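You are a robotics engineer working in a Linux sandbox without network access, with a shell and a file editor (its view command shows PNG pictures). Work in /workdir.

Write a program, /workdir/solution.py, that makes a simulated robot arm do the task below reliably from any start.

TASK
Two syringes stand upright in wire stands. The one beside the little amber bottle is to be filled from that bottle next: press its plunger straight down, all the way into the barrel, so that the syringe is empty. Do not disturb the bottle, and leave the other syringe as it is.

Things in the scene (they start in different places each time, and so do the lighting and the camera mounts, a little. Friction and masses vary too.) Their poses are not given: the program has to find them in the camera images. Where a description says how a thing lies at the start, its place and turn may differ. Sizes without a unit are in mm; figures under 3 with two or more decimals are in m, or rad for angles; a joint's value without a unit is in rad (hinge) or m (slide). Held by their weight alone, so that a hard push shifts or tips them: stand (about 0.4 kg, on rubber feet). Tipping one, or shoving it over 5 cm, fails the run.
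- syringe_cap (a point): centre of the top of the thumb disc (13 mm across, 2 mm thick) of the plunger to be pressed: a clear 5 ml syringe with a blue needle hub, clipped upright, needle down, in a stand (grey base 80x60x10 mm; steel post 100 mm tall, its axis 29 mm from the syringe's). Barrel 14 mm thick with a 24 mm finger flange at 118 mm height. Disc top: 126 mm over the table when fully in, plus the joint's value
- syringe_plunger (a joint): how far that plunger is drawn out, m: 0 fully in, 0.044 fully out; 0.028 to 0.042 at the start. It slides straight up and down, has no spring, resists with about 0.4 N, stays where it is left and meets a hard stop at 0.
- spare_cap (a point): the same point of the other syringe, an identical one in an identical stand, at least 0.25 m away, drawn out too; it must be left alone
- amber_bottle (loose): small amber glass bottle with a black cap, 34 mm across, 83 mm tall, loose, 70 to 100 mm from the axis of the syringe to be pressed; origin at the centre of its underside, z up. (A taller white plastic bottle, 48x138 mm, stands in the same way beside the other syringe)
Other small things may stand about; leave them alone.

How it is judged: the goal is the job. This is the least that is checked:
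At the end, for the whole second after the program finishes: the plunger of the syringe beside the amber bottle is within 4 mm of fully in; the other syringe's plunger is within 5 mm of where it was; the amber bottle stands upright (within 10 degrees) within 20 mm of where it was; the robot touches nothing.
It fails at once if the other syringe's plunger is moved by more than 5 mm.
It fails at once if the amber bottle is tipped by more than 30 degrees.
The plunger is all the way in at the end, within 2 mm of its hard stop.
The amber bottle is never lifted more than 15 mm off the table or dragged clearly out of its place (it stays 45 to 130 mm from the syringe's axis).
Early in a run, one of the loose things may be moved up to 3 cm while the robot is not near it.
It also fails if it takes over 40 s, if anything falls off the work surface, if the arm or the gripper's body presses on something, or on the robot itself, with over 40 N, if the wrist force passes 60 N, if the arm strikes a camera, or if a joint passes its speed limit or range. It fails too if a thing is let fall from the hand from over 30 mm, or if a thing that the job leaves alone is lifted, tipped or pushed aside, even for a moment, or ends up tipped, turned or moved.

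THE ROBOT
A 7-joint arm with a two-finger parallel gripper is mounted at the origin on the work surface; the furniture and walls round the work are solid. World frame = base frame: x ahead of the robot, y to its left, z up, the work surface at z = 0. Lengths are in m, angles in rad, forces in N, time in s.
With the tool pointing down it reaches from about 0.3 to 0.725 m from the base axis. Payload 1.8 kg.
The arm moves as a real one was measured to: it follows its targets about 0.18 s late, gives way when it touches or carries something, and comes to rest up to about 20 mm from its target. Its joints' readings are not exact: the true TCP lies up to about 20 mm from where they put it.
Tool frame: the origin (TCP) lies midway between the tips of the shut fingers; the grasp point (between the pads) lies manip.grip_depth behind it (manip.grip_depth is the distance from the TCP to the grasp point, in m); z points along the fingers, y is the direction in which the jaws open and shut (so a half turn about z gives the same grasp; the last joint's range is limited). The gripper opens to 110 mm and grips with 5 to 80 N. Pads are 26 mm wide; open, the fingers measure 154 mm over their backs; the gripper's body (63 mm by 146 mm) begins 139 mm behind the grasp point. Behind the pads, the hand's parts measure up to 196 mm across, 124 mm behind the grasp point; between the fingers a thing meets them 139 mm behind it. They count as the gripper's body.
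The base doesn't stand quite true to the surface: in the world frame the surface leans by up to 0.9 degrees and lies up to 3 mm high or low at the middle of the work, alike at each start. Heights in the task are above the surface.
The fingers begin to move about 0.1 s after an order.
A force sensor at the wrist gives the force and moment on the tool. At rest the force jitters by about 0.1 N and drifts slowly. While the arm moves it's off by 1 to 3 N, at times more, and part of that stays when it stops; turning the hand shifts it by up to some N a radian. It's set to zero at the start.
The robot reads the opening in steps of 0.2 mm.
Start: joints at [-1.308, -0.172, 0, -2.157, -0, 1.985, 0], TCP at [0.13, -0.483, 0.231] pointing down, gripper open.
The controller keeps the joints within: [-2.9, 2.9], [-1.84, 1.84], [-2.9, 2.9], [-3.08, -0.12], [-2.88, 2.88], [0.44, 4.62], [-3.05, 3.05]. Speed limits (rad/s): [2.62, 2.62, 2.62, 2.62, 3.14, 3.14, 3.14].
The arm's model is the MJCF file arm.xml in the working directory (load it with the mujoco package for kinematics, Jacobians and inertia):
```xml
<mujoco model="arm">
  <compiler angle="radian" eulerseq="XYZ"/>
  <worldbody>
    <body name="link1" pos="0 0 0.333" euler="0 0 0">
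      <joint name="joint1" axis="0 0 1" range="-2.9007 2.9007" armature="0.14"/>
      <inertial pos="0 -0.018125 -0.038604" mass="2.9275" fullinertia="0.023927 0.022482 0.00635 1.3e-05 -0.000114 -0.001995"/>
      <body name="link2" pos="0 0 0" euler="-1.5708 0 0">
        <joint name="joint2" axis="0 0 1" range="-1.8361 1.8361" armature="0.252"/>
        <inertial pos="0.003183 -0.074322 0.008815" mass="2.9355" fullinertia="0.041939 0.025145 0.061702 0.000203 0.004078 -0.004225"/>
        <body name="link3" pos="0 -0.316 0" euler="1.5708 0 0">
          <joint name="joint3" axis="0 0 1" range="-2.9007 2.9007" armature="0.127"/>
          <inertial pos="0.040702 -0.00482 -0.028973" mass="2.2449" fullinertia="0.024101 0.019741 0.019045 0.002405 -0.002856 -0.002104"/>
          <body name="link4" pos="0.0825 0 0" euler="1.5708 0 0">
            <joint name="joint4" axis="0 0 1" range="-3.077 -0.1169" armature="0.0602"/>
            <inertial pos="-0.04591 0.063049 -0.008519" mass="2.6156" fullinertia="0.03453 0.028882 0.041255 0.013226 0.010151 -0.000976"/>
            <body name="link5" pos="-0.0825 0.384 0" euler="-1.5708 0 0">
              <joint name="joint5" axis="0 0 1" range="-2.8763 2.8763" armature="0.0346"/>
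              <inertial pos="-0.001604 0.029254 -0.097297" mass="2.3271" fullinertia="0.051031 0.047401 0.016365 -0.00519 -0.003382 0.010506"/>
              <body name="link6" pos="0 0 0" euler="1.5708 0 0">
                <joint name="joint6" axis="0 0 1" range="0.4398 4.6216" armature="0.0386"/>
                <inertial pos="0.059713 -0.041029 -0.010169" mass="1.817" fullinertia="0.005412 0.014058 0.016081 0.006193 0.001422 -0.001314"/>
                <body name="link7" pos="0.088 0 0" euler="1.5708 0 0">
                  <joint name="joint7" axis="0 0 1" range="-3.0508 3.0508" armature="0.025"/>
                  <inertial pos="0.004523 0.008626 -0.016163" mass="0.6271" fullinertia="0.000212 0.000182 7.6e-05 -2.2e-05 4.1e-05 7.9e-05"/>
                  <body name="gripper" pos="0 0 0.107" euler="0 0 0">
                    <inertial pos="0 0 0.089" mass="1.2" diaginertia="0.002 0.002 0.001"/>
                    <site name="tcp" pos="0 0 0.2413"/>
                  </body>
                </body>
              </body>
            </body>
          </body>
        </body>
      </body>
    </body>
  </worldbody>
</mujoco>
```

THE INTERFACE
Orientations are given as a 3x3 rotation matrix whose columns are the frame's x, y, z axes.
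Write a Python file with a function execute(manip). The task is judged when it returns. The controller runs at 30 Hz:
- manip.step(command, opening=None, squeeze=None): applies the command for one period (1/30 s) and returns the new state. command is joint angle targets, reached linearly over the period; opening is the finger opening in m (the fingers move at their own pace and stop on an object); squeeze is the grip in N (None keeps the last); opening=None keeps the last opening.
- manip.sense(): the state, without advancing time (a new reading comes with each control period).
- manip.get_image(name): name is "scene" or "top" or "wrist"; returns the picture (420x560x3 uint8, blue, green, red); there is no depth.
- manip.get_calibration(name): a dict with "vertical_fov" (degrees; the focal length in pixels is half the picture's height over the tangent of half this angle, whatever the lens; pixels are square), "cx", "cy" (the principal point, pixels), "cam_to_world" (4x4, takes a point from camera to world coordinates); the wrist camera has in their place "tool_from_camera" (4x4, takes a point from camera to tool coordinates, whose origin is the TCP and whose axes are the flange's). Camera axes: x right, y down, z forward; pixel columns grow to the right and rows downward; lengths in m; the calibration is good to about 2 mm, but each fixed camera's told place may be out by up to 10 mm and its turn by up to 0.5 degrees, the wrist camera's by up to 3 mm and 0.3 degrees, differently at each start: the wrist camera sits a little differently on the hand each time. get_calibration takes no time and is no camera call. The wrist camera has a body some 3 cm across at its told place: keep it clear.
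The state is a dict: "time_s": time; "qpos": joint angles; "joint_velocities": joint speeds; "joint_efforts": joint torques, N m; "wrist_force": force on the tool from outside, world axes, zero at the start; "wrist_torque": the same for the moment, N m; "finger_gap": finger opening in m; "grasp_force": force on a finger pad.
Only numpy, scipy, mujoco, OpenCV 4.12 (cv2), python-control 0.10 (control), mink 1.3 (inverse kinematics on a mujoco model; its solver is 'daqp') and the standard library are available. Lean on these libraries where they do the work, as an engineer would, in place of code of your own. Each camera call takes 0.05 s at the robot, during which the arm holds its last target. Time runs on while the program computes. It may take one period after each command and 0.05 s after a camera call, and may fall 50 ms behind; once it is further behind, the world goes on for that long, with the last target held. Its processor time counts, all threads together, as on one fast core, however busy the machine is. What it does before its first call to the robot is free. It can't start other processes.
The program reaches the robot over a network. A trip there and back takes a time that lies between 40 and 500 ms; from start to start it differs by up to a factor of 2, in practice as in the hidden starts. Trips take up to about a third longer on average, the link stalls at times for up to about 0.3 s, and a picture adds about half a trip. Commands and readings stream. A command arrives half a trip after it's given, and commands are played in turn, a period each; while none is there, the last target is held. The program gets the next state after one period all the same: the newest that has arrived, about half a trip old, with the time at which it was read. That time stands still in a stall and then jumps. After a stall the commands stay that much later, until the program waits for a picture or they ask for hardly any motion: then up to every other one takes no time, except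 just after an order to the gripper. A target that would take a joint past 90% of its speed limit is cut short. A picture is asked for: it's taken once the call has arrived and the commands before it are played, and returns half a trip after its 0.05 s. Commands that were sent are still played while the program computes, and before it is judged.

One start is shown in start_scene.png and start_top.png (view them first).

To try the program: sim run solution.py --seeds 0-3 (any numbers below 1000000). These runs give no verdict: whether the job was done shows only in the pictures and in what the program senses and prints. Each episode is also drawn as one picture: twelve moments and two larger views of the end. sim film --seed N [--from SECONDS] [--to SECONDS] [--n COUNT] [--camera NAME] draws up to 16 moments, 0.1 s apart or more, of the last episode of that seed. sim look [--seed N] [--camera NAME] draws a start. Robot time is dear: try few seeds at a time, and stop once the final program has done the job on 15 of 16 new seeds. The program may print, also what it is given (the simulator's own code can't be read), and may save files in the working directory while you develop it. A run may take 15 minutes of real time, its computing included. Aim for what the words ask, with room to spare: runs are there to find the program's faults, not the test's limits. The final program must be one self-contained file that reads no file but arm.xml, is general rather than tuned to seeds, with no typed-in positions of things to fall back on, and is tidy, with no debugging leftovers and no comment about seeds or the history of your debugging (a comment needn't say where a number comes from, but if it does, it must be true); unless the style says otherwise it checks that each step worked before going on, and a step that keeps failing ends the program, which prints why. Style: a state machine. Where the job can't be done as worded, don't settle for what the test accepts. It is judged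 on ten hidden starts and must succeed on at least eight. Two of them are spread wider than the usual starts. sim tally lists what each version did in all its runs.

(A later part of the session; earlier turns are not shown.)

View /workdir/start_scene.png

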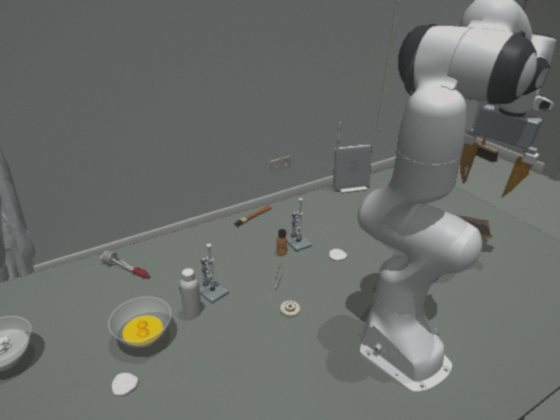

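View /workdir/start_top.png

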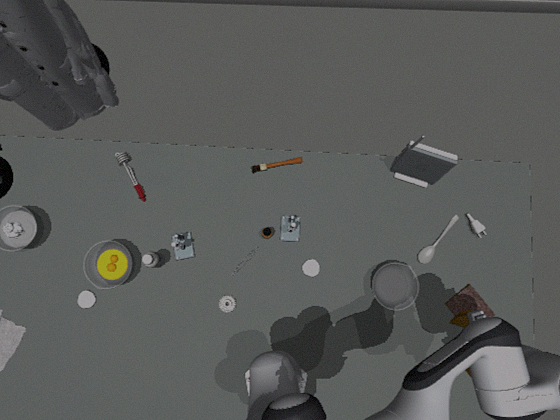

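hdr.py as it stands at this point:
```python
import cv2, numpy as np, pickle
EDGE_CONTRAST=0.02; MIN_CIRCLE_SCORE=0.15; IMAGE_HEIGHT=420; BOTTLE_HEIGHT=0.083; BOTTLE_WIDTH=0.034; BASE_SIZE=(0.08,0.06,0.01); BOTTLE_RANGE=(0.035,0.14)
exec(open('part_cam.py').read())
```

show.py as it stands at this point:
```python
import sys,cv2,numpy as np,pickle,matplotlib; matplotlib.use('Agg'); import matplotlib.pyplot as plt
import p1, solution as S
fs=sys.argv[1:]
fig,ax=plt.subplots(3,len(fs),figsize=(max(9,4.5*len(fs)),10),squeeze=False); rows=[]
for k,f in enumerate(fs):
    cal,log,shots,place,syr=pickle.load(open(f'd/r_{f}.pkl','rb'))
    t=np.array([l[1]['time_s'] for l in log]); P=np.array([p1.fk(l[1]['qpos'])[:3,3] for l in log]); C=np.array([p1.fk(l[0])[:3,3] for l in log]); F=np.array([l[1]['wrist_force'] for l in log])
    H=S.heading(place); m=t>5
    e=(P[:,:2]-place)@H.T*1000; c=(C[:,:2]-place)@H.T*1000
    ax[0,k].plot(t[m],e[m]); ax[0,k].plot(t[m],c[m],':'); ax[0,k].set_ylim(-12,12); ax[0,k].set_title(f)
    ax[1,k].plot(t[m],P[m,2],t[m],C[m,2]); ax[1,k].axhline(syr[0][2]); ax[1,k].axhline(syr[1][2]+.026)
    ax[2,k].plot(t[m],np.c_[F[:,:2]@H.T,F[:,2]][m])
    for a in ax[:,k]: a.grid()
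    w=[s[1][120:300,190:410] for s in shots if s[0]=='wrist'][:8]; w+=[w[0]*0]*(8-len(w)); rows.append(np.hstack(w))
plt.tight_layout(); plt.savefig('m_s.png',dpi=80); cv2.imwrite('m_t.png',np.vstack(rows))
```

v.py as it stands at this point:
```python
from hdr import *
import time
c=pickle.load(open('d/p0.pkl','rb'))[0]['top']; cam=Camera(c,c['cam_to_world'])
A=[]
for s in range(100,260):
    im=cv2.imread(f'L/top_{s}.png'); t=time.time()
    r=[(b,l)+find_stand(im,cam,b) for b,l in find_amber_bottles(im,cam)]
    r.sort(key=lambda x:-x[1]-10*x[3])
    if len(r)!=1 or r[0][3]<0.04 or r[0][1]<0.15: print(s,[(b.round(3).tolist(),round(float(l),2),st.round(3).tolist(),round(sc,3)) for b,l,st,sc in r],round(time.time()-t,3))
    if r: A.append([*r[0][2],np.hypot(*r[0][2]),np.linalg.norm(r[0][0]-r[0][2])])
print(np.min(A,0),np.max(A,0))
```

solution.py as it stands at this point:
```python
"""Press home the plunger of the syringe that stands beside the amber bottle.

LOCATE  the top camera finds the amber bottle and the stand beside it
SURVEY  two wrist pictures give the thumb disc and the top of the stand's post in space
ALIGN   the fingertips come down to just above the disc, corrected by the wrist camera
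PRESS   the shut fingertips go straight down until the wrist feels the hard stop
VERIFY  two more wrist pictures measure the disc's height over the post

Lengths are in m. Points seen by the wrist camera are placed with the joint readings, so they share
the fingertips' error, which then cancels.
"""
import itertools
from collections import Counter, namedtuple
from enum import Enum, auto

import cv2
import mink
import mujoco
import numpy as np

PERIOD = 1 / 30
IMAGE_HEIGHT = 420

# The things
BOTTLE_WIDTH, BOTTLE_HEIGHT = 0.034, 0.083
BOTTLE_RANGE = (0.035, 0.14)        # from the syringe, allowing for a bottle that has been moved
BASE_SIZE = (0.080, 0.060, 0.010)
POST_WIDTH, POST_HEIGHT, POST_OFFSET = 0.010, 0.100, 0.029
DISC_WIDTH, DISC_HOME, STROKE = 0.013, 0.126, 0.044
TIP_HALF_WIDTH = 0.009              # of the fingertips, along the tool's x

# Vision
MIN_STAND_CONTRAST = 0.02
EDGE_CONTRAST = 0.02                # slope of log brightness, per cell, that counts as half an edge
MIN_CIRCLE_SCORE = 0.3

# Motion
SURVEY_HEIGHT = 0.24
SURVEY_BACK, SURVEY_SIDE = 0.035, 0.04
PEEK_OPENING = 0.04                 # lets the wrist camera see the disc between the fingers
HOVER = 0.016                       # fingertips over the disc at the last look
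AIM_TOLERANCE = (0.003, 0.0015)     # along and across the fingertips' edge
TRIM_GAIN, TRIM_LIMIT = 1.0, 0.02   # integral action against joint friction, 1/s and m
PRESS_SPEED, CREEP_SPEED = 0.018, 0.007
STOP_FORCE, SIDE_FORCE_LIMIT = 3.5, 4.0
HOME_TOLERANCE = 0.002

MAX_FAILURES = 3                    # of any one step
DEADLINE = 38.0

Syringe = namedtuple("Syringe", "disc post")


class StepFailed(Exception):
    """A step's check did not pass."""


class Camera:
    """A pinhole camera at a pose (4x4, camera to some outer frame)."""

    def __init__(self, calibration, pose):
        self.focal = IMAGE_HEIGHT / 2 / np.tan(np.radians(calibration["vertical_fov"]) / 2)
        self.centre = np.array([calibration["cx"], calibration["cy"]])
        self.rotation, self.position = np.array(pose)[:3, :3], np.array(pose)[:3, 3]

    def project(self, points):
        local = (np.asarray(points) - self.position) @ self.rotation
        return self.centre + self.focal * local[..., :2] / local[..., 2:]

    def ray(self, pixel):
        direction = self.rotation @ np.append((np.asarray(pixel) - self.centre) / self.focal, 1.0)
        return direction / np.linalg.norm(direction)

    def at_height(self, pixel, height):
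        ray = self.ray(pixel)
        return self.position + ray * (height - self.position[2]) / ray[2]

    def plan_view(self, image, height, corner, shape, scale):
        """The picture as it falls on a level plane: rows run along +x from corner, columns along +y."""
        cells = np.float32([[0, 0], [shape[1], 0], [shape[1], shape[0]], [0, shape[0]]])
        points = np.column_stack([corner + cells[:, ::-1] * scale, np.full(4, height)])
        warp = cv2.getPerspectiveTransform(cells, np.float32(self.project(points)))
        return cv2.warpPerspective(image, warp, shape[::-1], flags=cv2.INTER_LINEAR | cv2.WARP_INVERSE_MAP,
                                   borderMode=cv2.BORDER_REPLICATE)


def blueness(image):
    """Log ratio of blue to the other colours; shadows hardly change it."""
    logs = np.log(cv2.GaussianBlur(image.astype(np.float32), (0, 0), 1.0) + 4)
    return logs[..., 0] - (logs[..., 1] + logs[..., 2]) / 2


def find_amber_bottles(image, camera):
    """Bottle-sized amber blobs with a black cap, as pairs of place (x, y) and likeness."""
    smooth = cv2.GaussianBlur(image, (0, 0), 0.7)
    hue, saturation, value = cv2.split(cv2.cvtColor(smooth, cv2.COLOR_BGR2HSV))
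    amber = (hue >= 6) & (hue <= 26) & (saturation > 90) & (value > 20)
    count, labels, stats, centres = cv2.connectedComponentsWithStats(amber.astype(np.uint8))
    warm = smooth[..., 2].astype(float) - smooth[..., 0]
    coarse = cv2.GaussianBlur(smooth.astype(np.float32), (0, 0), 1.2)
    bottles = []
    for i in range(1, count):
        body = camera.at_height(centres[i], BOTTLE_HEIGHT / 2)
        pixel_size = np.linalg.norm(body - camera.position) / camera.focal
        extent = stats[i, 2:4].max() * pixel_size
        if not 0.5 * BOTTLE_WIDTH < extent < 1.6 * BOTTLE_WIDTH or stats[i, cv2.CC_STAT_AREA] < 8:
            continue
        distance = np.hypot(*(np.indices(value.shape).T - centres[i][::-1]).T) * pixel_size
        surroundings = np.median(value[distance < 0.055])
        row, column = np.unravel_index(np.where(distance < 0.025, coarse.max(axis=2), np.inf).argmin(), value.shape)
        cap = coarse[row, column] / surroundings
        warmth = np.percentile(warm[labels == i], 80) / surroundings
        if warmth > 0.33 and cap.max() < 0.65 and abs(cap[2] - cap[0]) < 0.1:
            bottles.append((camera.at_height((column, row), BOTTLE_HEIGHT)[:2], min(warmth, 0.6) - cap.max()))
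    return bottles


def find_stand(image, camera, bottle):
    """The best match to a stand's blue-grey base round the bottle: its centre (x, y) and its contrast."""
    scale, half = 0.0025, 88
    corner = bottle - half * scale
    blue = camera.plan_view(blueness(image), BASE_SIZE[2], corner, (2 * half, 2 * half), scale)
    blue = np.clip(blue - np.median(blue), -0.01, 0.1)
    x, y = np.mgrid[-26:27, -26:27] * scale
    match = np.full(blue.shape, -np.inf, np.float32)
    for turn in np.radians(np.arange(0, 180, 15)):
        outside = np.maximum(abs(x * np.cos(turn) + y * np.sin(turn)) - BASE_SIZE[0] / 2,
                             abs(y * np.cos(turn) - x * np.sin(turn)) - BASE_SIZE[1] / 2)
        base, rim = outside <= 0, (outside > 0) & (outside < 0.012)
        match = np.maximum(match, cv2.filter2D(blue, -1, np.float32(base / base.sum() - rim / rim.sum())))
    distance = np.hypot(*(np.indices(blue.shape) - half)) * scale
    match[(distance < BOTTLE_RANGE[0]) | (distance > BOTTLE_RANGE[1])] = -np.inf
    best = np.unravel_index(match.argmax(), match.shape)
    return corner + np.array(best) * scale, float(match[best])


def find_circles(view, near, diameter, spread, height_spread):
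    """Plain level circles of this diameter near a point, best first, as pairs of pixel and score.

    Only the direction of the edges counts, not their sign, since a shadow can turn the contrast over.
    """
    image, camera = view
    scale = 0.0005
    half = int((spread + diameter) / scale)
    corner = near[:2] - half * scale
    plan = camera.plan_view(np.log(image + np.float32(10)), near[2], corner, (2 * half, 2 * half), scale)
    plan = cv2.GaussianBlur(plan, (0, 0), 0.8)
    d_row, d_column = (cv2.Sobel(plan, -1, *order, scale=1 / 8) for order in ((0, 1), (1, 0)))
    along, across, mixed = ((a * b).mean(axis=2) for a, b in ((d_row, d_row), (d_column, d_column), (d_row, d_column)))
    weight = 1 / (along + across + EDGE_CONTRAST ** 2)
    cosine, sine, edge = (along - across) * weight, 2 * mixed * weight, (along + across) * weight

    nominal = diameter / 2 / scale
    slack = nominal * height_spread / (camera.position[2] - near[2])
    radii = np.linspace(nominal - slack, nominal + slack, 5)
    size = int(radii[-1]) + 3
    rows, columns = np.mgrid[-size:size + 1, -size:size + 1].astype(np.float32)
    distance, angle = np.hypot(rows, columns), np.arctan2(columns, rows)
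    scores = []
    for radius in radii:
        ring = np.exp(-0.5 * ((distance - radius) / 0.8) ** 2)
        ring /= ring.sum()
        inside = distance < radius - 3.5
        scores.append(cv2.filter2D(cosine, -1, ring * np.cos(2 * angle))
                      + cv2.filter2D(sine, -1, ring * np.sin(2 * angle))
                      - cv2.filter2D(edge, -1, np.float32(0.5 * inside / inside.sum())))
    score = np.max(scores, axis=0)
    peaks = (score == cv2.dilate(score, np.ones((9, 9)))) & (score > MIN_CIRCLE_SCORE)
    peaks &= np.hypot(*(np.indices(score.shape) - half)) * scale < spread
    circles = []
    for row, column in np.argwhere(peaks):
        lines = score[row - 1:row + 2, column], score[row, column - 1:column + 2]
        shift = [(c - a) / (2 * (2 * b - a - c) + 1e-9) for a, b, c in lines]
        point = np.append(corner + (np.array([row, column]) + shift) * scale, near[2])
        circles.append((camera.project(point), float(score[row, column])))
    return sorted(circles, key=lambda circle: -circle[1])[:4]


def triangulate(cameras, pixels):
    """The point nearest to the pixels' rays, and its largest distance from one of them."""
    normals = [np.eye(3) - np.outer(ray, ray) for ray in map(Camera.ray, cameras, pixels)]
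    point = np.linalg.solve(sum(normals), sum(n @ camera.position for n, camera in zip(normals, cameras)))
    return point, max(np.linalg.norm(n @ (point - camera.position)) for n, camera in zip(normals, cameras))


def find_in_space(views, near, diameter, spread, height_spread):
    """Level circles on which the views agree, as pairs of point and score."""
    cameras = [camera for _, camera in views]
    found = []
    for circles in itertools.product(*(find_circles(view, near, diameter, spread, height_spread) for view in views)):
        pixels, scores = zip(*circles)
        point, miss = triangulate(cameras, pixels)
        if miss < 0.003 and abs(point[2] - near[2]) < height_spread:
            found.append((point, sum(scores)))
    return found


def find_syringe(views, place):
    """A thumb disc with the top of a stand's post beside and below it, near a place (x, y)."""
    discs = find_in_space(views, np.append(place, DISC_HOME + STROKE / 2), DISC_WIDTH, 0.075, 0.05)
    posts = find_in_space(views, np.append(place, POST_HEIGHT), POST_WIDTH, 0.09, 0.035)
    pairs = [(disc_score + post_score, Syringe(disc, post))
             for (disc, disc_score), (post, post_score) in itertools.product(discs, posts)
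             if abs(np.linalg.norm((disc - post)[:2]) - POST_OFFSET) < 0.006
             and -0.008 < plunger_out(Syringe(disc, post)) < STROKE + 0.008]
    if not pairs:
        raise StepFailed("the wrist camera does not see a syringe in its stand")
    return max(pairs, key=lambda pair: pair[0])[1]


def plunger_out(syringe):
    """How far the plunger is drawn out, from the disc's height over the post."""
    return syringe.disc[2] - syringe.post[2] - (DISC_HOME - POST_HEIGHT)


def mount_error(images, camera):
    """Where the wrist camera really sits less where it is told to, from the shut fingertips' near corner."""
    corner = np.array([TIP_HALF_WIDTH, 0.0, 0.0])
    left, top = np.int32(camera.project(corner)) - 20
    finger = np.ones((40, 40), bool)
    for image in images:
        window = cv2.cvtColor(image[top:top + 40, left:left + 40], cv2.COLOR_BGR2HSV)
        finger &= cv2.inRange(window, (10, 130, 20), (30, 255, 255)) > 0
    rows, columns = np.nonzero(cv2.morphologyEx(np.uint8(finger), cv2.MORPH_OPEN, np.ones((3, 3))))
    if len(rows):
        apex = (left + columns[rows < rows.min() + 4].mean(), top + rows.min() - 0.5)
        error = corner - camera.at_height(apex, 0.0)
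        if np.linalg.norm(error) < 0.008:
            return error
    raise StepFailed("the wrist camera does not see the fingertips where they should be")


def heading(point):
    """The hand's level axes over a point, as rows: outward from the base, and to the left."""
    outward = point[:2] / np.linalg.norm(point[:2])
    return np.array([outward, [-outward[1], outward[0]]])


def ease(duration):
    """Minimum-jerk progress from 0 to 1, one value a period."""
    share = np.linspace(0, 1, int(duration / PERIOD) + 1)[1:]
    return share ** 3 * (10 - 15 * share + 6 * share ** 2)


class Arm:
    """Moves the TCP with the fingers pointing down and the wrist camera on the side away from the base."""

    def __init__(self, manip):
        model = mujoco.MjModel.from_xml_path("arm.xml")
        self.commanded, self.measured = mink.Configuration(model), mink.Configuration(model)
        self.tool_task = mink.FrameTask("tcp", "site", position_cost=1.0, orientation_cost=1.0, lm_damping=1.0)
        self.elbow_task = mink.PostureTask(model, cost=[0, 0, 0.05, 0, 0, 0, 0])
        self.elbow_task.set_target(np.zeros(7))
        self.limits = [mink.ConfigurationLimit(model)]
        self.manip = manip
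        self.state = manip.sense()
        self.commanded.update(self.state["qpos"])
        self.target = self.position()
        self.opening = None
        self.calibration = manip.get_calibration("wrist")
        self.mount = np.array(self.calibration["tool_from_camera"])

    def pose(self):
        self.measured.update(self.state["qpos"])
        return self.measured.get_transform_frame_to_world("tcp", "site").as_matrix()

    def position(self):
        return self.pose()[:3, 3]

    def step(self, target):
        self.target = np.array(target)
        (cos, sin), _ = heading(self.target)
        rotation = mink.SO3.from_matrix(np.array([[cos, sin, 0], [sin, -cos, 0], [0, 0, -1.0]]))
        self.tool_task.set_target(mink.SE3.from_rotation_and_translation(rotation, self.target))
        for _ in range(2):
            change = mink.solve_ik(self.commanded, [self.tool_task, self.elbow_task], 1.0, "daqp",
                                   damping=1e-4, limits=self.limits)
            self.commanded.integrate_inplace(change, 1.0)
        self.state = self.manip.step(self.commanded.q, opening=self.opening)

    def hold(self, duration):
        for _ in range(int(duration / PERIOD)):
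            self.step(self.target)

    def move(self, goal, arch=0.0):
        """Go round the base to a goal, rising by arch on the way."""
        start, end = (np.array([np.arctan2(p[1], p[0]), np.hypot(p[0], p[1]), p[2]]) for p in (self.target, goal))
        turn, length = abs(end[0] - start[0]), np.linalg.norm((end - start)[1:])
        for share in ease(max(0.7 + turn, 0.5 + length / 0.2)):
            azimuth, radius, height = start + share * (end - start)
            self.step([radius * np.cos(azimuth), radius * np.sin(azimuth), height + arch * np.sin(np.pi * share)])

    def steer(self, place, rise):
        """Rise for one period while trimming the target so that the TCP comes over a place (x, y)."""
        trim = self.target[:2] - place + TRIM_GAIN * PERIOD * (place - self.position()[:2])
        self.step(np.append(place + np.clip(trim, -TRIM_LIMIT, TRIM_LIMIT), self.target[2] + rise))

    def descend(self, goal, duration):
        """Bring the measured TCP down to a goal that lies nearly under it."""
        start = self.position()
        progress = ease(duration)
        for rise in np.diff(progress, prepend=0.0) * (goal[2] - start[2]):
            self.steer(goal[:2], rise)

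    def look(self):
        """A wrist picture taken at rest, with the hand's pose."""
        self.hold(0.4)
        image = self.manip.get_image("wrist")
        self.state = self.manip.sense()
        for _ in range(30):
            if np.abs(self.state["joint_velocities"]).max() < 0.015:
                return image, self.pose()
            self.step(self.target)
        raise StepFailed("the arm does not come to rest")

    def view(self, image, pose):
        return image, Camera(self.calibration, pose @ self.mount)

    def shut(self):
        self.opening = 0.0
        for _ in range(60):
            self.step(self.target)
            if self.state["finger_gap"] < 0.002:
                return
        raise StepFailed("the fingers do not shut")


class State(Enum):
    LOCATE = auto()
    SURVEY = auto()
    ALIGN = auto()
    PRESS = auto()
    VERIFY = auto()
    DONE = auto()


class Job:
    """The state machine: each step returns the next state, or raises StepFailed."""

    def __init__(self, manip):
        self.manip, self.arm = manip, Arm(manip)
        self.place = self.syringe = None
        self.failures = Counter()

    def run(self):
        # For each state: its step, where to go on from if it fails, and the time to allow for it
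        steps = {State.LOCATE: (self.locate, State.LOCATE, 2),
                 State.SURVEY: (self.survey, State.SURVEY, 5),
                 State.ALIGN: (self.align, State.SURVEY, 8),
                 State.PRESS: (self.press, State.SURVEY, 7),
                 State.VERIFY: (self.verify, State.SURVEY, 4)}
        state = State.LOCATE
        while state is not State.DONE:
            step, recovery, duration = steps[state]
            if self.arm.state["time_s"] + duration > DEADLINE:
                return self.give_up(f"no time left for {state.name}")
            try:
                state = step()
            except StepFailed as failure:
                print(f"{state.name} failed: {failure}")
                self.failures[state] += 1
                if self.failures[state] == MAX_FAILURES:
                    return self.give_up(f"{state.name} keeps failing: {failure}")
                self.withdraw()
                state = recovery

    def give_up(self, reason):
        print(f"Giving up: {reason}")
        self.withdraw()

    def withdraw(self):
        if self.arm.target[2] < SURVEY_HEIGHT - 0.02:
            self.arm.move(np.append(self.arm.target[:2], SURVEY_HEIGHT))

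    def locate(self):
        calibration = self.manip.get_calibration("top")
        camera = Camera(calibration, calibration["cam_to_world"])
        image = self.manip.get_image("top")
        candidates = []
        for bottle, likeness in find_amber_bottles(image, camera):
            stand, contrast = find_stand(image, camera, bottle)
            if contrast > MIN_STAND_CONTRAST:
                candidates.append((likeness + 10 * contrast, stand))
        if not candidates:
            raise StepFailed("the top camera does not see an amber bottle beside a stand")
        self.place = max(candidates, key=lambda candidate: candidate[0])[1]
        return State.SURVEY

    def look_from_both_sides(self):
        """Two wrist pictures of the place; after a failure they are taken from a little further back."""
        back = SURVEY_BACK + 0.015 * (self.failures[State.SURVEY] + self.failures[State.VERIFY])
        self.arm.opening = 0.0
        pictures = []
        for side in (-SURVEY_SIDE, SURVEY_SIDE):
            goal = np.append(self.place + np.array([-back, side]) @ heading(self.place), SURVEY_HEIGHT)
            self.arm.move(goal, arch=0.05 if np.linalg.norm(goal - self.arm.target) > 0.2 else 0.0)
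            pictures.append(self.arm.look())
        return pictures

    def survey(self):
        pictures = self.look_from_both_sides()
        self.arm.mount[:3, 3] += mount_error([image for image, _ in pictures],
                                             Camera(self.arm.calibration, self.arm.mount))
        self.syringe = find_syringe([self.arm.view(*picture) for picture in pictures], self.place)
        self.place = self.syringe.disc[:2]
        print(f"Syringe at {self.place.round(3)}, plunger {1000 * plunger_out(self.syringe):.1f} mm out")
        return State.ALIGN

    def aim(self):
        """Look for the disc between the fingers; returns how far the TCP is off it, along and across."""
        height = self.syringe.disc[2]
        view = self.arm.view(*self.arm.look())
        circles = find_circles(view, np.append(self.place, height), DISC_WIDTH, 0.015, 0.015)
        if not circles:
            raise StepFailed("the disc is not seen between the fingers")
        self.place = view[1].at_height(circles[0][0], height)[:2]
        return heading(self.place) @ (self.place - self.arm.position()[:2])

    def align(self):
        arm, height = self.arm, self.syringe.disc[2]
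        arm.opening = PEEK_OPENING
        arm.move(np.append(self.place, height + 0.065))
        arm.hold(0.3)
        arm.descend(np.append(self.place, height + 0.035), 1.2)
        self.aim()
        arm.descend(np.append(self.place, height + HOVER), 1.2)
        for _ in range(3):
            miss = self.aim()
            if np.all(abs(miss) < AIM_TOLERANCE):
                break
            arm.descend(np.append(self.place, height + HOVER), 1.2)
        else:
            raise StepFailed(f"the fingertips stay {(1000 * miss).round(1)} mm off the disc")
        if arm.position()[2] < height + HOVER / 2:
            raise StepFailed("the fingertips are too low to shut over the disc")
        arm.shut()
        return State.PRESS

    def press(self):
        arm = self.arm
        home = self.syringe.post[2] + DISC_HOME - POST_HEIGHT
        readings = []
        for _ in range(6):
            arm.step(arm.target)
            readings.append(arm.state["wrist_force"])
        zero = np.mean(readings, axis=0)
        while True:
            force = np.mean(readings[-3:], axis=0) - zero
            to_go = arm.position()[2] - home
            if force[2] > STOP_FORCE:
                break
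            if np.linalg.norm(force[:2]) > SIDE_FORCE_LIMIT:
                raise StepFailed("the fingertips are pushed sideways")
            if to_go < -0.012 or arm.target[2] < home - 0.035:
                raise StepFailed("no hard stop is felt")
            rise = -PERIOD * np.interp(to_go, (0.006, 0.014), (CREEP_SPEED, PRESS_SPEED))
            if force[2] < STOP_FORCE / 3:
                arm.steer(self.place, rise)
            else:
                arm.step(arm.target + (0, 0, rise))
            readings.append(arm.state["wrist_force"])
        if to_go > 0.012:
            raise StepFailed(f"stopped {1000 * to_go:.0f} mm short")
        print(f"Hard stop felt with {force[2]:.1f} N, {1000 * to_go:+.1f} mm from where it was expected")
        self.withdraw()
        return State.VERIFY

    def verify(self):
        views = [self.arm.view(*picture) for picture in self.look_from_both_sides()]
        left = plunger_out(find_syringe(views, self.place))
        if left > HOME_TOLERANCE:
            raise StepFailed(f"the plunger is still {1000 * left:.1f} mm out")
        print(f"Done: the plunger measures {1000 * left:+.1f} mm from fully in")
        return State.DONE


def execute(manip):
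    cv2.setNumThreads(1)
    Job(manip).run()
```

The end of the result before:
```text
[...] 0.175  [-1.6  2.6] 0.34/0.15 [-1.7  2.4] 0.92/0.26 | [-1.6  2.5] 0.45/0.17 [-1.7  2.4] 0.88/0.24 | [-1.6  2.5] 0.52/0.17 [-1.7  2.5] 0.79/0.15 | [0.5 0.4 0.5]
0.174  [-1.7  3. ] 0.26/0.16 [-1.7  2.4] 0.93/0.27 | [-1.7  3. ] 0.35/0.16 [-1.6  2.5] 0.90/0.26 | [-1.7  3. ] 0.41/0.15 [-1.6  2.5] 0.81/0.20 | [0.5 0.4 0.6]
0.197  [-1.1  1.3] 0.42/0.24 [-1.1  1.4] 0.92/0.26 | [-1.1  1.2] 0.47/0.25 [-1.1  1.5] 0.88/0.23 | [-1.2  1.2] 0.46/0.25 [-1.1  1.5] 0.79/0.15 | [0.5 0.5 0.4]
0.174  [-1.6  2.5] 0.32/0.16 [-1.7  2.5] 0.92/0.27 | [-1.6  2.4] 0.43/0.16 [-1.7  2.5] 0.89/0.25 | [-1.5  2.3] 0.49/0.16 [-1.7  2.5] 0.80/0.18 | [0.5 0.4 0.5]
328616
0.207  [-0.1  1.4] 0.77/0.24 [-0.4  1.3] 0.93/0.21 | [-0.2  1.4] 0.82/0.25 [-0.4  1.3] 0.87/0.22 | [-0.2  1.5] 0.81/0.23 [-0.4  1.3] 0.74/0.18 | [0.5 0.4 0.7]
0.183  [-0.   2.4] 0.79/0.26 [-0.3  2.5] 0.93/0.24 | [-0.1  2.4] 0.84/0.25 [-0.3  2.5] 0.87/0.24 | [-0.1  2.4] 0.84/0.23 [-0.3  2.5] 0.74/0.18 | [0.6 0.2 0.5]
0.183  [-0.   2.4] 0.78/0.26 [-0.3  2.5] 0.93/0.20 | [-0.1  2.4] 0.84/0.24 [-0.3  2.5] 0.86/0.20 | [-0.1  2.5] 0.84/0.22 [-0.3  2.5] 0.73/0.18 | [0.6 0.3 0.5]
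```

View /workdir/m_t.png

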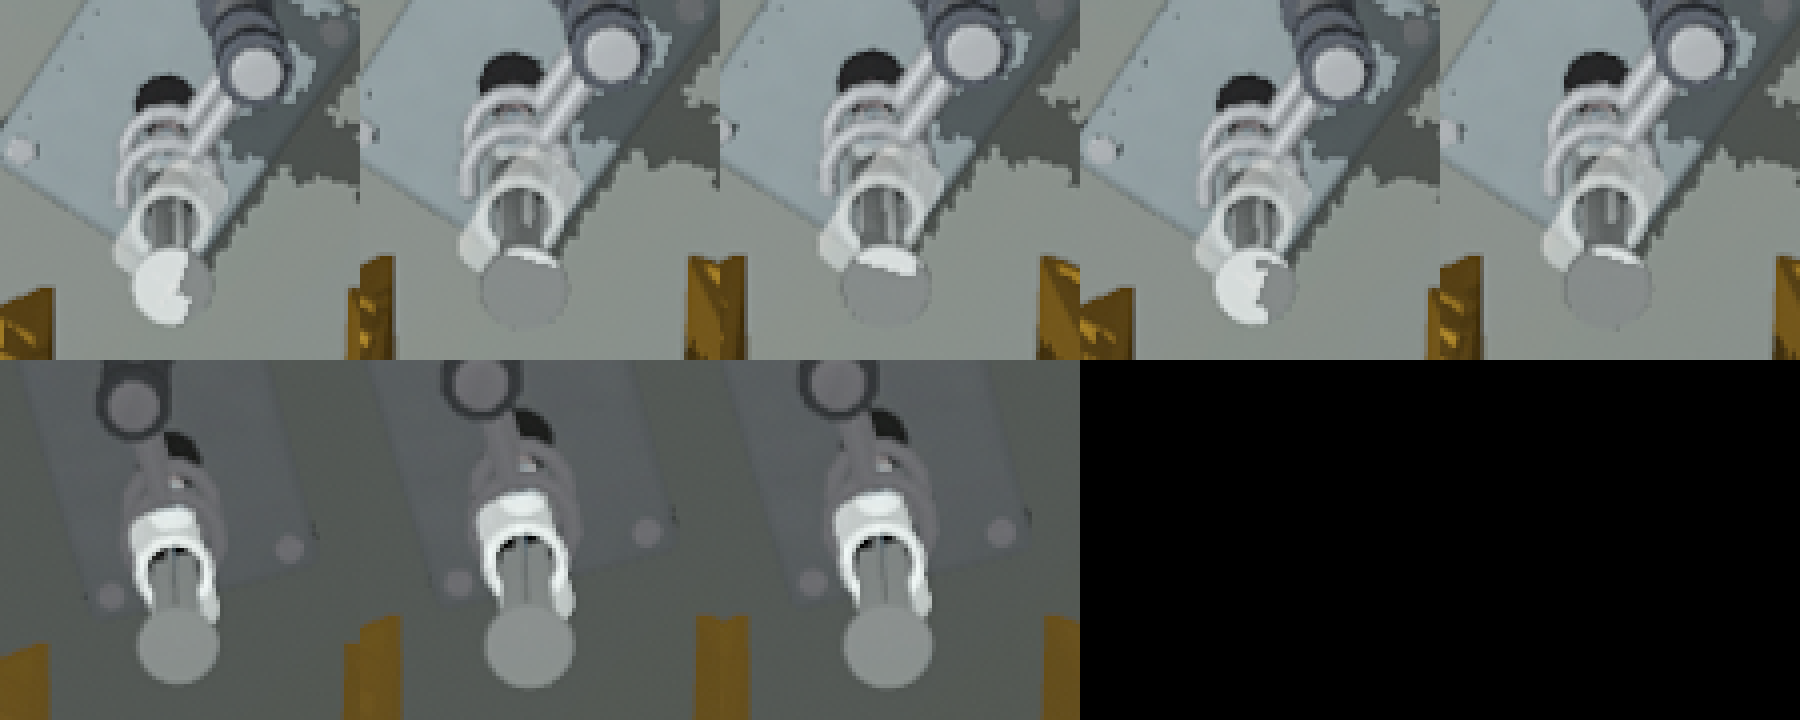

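```bash
cd /workdir; python - <<'E'
s=open('solution.py').read()
def rep(a,b):
    global s
    assert s.count(a)==1,a
    s=s.replace(a,b)
rep("EDGE_CONTRAST = 0.02 ","EDGE_CONTRAST = 0.008")
rep("0.008               # slope","0.008               # slope")
rep("MIN_CIRCLE_SCORE = 0.3","MIN_CIRCLE_SCORE = 0.25")
rep("TRIM_GAIN, TRIM_LIMIT = 1.0,","TRIM_GAIN, TRIM_LIMIT = 1.2,")
rep("0.018, 0.007","0.018, 0.005")
rep("STOP_FORCE, SIDE_FORCE_LIMIT = 3.5, 4.0","TOUCH_FORCE, STOP_FORCE, SIDE_FORCE_LIMIT = 1.2, 2.5, 3.5")
rep("STOP_FORCE / 3","TOUCH_FORCE")
rep("(0.006, 0.014)","(0.006, 0.015)")
rep('''    """A step's check did not pass."""
''','''    """A step's check did not pass; resume names the state to go on from, if not the usual one."""

    def __init__(self, reason, resume=None):
        super().__init__(reason)
        self.resume = resume
''')
rep('''def find_syringe(views, place):
    """A thumb disc with the top of a stand's post beside and below it, near a place (x, y)."""''','''def find_syringe(views, place, least_out):
    """A thumb disc with the top of a stand's post beside and below it, near a place (x, y).

    Asking that the plunger be at least least_out keeps the barrel's rim from passing for the disc.
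    """''')
rep("and -0.008 < plunger_out","and least_out < plunger_out")
rep("        self.failures = Counter()","        self.pressed = False\n        self.failures = Counter()")
rep("State.VERIFY: (self.verify, State.SURVEY, 4)","State.VERIFY: (self.verify, State.VERIFY, 4)")
rep("State.PRESS: (self.press, State.SURVEY, 7)","State.PRESS: (self.press, State.SURVEY, 8)")
rep("                state = recovery","                state = failure.resume or recovery")
rep('''        self.syringe = find_syringe([self.arm.view(*picture) for picture in pictures], self.place)
        self.place = self.syringe.disc[:2]
        print(f"Syringe at {self.place.round(3)}, plunger {1000 * plunger_out(self.syringe):.1f} mm out")
''','''        out = self.measure(pictures)
        print(f"Syringe at {self.place.round(3)}, plunger {1000 * out:.1f} mm out")
''')
rep('''    def survey(self):''','''    def measure(self, pictures):
        """Place the syringe from two pictures; returns how far its plunger is out."""
        views = [self.arm.view(*picture) for picture in pictures]
        self.syringe = find_syringe(views, self.place, least_out=-0.004 if self.pressed else 0.015)
        self.place = self.syringe.disc[:2]
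        return plunger_out(self.syringe)

    def survey(self):''')
a=s.index('    def aim(self)'); b=s.index('    def align(self)')
s=s[:a]+'''    def aim(self):
        """Place the disc afresh; returns how far the TCP is off it, along and across.

        The fingers' shadow can hide the disc, so the post's top serves when it is the clearer of the two.
        """
        image, camera = self.arm.view(*self.arm.look())
        sightings = [(score, camera.at_height(pixel, point[2]) - point)
                     for point, diameter in zip(self.syringe, (DISC_WIDTH, POST_WIDTH))
                     for pixel, score in find_circles((image, camera), point, diameter, 0.015, 0.012)]
        score, shift = max(sightings, key=lambda sighting: sighting[0], default=(0.0, None))
        if score < MIN_AIM_SCORE:
            raise StepFailed("the syringe is not seen between the fingers")
        self.place = (self.syringe.disc + shift)[:2]
        return heading(self.place) @ (self.place - self.arm.position()[:2])

'''+s[b:]
rep("MIN_CIRCLE_SCORE = 0.25","MIN_CIRCLE_SCORE, MIN_AIM_SCORE = 0.25, 0.4")
rep('''        readings = []
        for _ in range(6):
            arm.step(arm.target)
''','''        self.pressed = True
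        readings = []
        for _ in range(6):
            arm.steer(self.place, 0.0)
''')
rep('''        views = [self.arm.view(*picture) for picture in self.look_from_both_sides()]
        left = plunger_out(find_syringe(views, self.place))
        if left > HOME_TOLERANCE:
            raise StepFailed(f"the plunger is still {1000 * left:.1f} mm out")
        print(f"Done: the plunger measures {1000 * left:+.1f} mm from fully in")''','''        out = self.measure(self.look_from_both_sides())
        if out > HOME_TOLERANCE:
            raise StepFailed(f"the plunger is still {1000 * out:.1f} mm out", resume=State.ALIGN)
        print(f"Done: the plunger measures {1000 * out:+.1f} mm from fully in")''')
open('solution.py','w').write(s)
E
cat > v4.py <<'E'
from hdr import *
c=pickle.load(open('d/p0.pkl','rb'))[0]['top']; cam=Camera(c,c['cam_to_world'])
A=[]
for s in range(100,260):
    im=cv2.imread(f'L/top_{s}.png')
    r=[(b,l)+find_stand(im,cam,b) for b,l in find_amber_bottles(im,cam)]
    r.sort(key=lambda x:-x[1]-10*x[3]); p=r[0][2]
    A.append((s,round(np.hypot(*p),3),*p.round(3),round(np.hypot(*(p-[.63,-.42])),3),np.median(im[200:300,150:400])))
A=np.array(A); np.set_printoptions(suppress=True)
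print(A[A[:,1].argsort()][[0,1,-3,-2,-1]]); print(A[A[:,4].argsort()][:3]); print(A[A[:,5].argsort()][[0,1,-1]])
E
python v4.py
```

```text
[[109.      0.393   0.322  -0.225   0.364 100.   ]
 [110.      0.397   0.365  -0.155   0.375  83.   ]
 [208.      0.704   0.659   0.248   0.669 103.   ]
 [145.      0.715   0.65    0.297   0.718  88.   ]
 [252.      0.727   0.665   0.294   0.715  89.   ]]
[[160.      0.632   0.554  -0.304   0.139  97.   ]
 [196.      0.631   0.553  -0.303   0.14  106.   ]
 [118.      0.614   0.501  -0.354   0.145  91.   ]]
[[233.      0.52    0.462  -0.238   0.247  81.   ]
 [110.      0.397   0.365  -0.155   0.375  83.   ]
 [120.      0.541   0.53    0.11    0.54  110.   ]]
```

```bash
cd /workdir; cat solution.py rec.py > dev.py; sim run dev.py --seeds 2,110,252,160,106 | tee out.txt; python show.py $(grep -o 'r_[0-9]*' out.txt | cut -c3-)
```

View /workdir/m_t.png

View /workdir/m_s.png

```text
seed 2: ran (21.12 s, 0.82 s of it while the program computed)
  peaks (forces smoothed over 0.04 s; joint_speed as a share of its limit): {'wrist_N': 3.22, 'joint_speed': 0.49}
  printed:
      mount [ 0.3 -1.8  0. ]
    Syringe at [0.518 0.145], plunger 29.7 mm out
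      aim t 7.7 [-2.9  2.8] clear 39.1
      aim t 9.4 [-1.   1.8] clear 17.0
      aim t 11.2 [-0.4  0.2] clear 15.7
    Hard stop felt with 2.6 N, +2.0 mm from where it was expected
    Done: the plunger measures +0.5 mm from fully in
       d/r_313868.pkl
seed 110: ran (22.32 s, 0.83 s of it while the program computed)
  peaks (forces smoothed over 0.04 s; joint_speed as a share of its limit): {'wrist_N': 4.05, 'joint_speed': 0.4}
  printed:
      mount [ 0.3 -1.3  0. ]
    Syringe at [ 0.393 -0.18 ], plunger 45.4 mm out
      aim t 7.0 [-3.6  0.5] clear 40.7
      aim t 8.8 [-0.1  1.7] clear 16.3
      aim t 10.6 [-0.1  1.7] clear 16.2
      aim t 12.4 [0.1 0.9] clear 16.1
    Hard stop felt with 3.5 N, +5.2 mm from where it was expected
    Done: the plunger measures +1.0 mm from fully in
       d/r_299257.pkl
seed 252: ran (34.54 s, 1.17 s of it while the program computed)
  peaks (forces smoothed over 0.04 s; joint_speed as a share of its limit): {'wrist_N': 6.28, 'joint_speed': 0.52}
  printed:
      mount [-0.3  1.1  0. ]
    Syringe at [0.652 0.277], plunger 36.3 mm out
      aim t 7.7 [3.1 1.1] clear 42.0
      aim t 9.5 [-0.1  1.3] clear 15.4
    Hard stop felt with 2.6 N, -0.7 mm from where it was expected
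    VERIFY failed: the plunger is still 7.4 mm out
      aim t 21.7 [0.7 3. ] clear 39.4
      aim t 23.5 [-5.1  1.2] clear 17.4
      aim t 25.3 [-2.8  0.3] clear 12.1
    Hard stop felt with 2.5 N, +0.2 mm from where it was expected
    VERIFY failed: the plunger is still 5.8 mm out
    Giving up: no time left for ALIGN
       d/r_301149.pkl
seed 160: ran (19.47 s, 0.8 s of it while the program computed)
  peaks (forces smoothed over 0.04 s; joint_speed as a share of its limit): {'wrist_N': 4.02, 'joint_speed': 0.38}
  printed:
      mount [-1.4 -2.6  0. ]
    Syringe at [ 0.583 -0.323], plunger 34.0 mm out
      aim t 7.1 [2.8 1.5] clear 41.3
      aim t 9.1 [-0.3  1.1] clear 15.9
    Hard stop felt with 2.6 N, +1.4 mm from where it was expected
    Done: the plunger measures +0.9 mm from fully in
       d/r_311901.pkl
seed 106: ran (10.99 s, 0.07 s of it while the program computed)
  peaks (forces smoothed over 0.04 s; joint_speed as a share of its limit): {'wrist_N': 4.09, 'joint_speed': 0.46}
  printed:
    SURVEY failed: the wrist camera does not see the fingertips where they should be
    SURVEY failed: the wrist camera does not see the fingertips where they should be
    SURVEY failed: the wrist camera does not see the fingertips where they should be
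    Giving up: SURVEY keeps failing: the wrist camera does not see the fingertips where they should be
       d/r_291680.pkl
seed 2 drawn, picture: /workdir/pics/film_10_2.png
seed 106 drawn, picture: /workdir/pics/film_10_106.png
seed 110 drawn, picture: /workdir/pics/film_10_110.png
seed 160 drawn, picture: /workdir/pics/film_10_160.png
seed 252 drawn, picture: /workdir/pics/film_10_252.png
5 run
Traceback (most recent call last):
  File "/workdir/show.py", line 8, in <module>
    H=S.heading(place); m=t>5
  File "/workdir/solution.py", line 242, in heading
    outward = point[:2] / np.linalg.norm(point[:2])
              ~~~~~^^^^
TypeError: 'NoneType' object is not subscriptable
```

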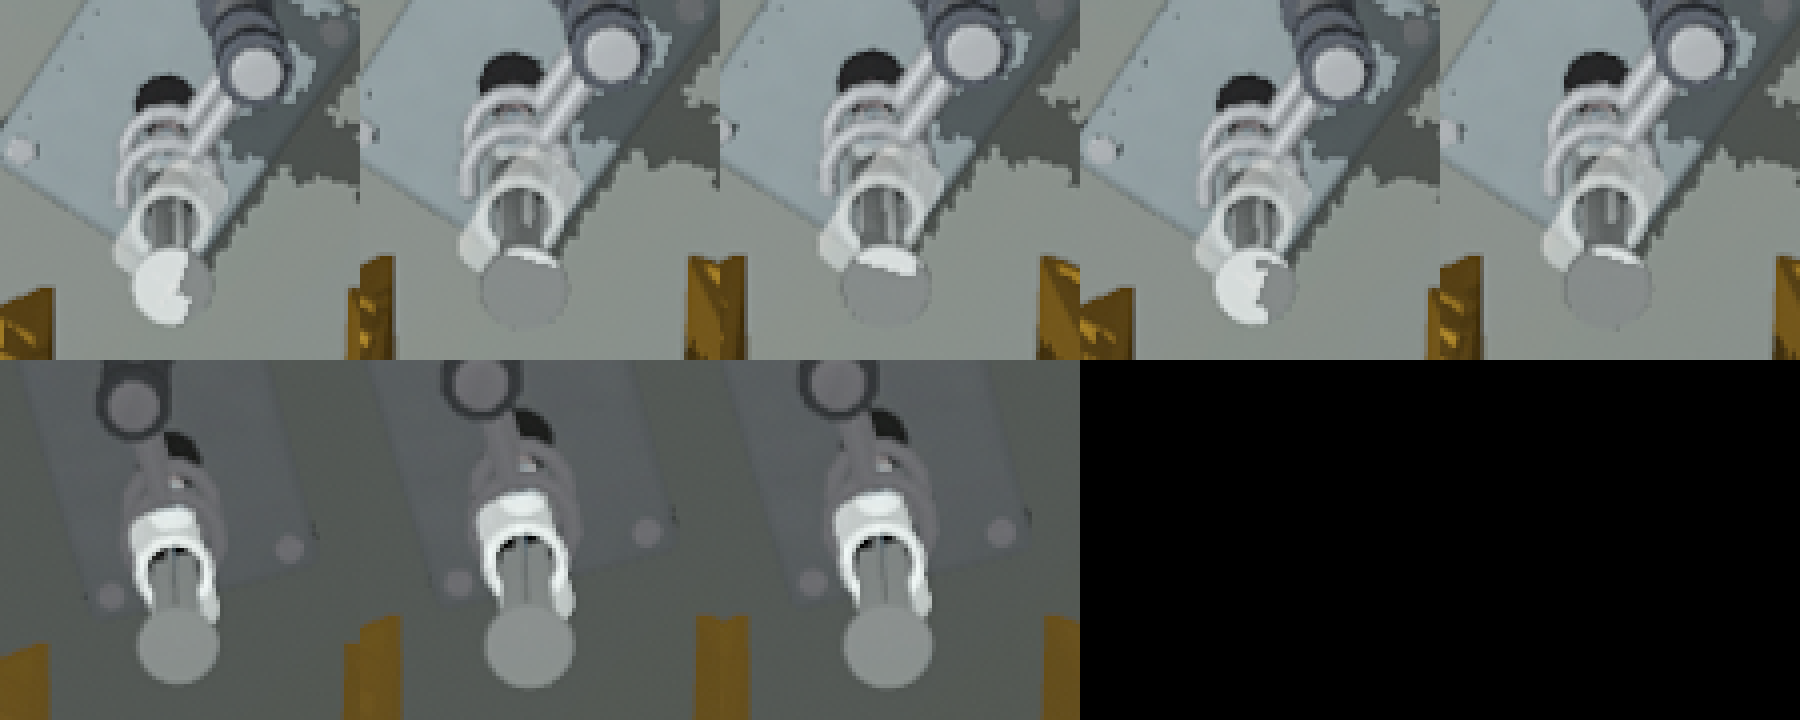

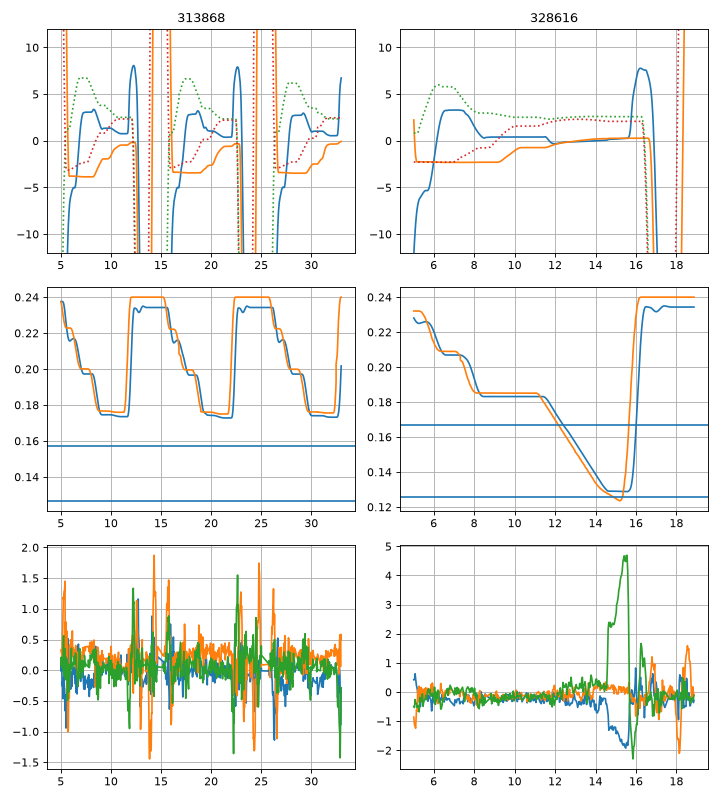

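```bash
cd /workdir; python show.py 313868 299257 301149 311901; python -c "
import pickle,cv2,numpy as np
a=pickle.load(open('d/r_291680.pkl','rb')); w=[s[1] for s in a[2] if s[0]=='wrist']
print(cv2.cvtColor(w[0],cv2.COLOR_BGR2HSV)[225:260:3,300])
b=pickle.load(open('d/r_301149.pkl','rb')); v=[s[1] for s in b[2] if s[0]=='wrist']
z=[cv2.resize(v[i][100:240,u:u+186],(560,420),interpolation=cv2.INTER_NEAREST) for i,u in ((4,160),(5,280),(9,160),(10,280))]
cv2.imwrite('m_u.png',np.vstack([np.hstack([w[0],z[0],z[1]]),np.hstack([w[1],z[2],z[3]])]))"
```

View /workdir/m_u.png

View /workdir/m_s.png

View /workdir/m_t.png

```text
[[ 54  12 110]
 [ 19 125 100]
 [ 19 121 101]
 [ 19 119 101]
 [ 19 118 102]
 [ 19 120 102]
 [ 19 118  99]
 [ 19 124 103]
 [ 19 143 116]
 [ 19 136 101]
 [ 19 141  98]
 [ 19 152 104]]
```

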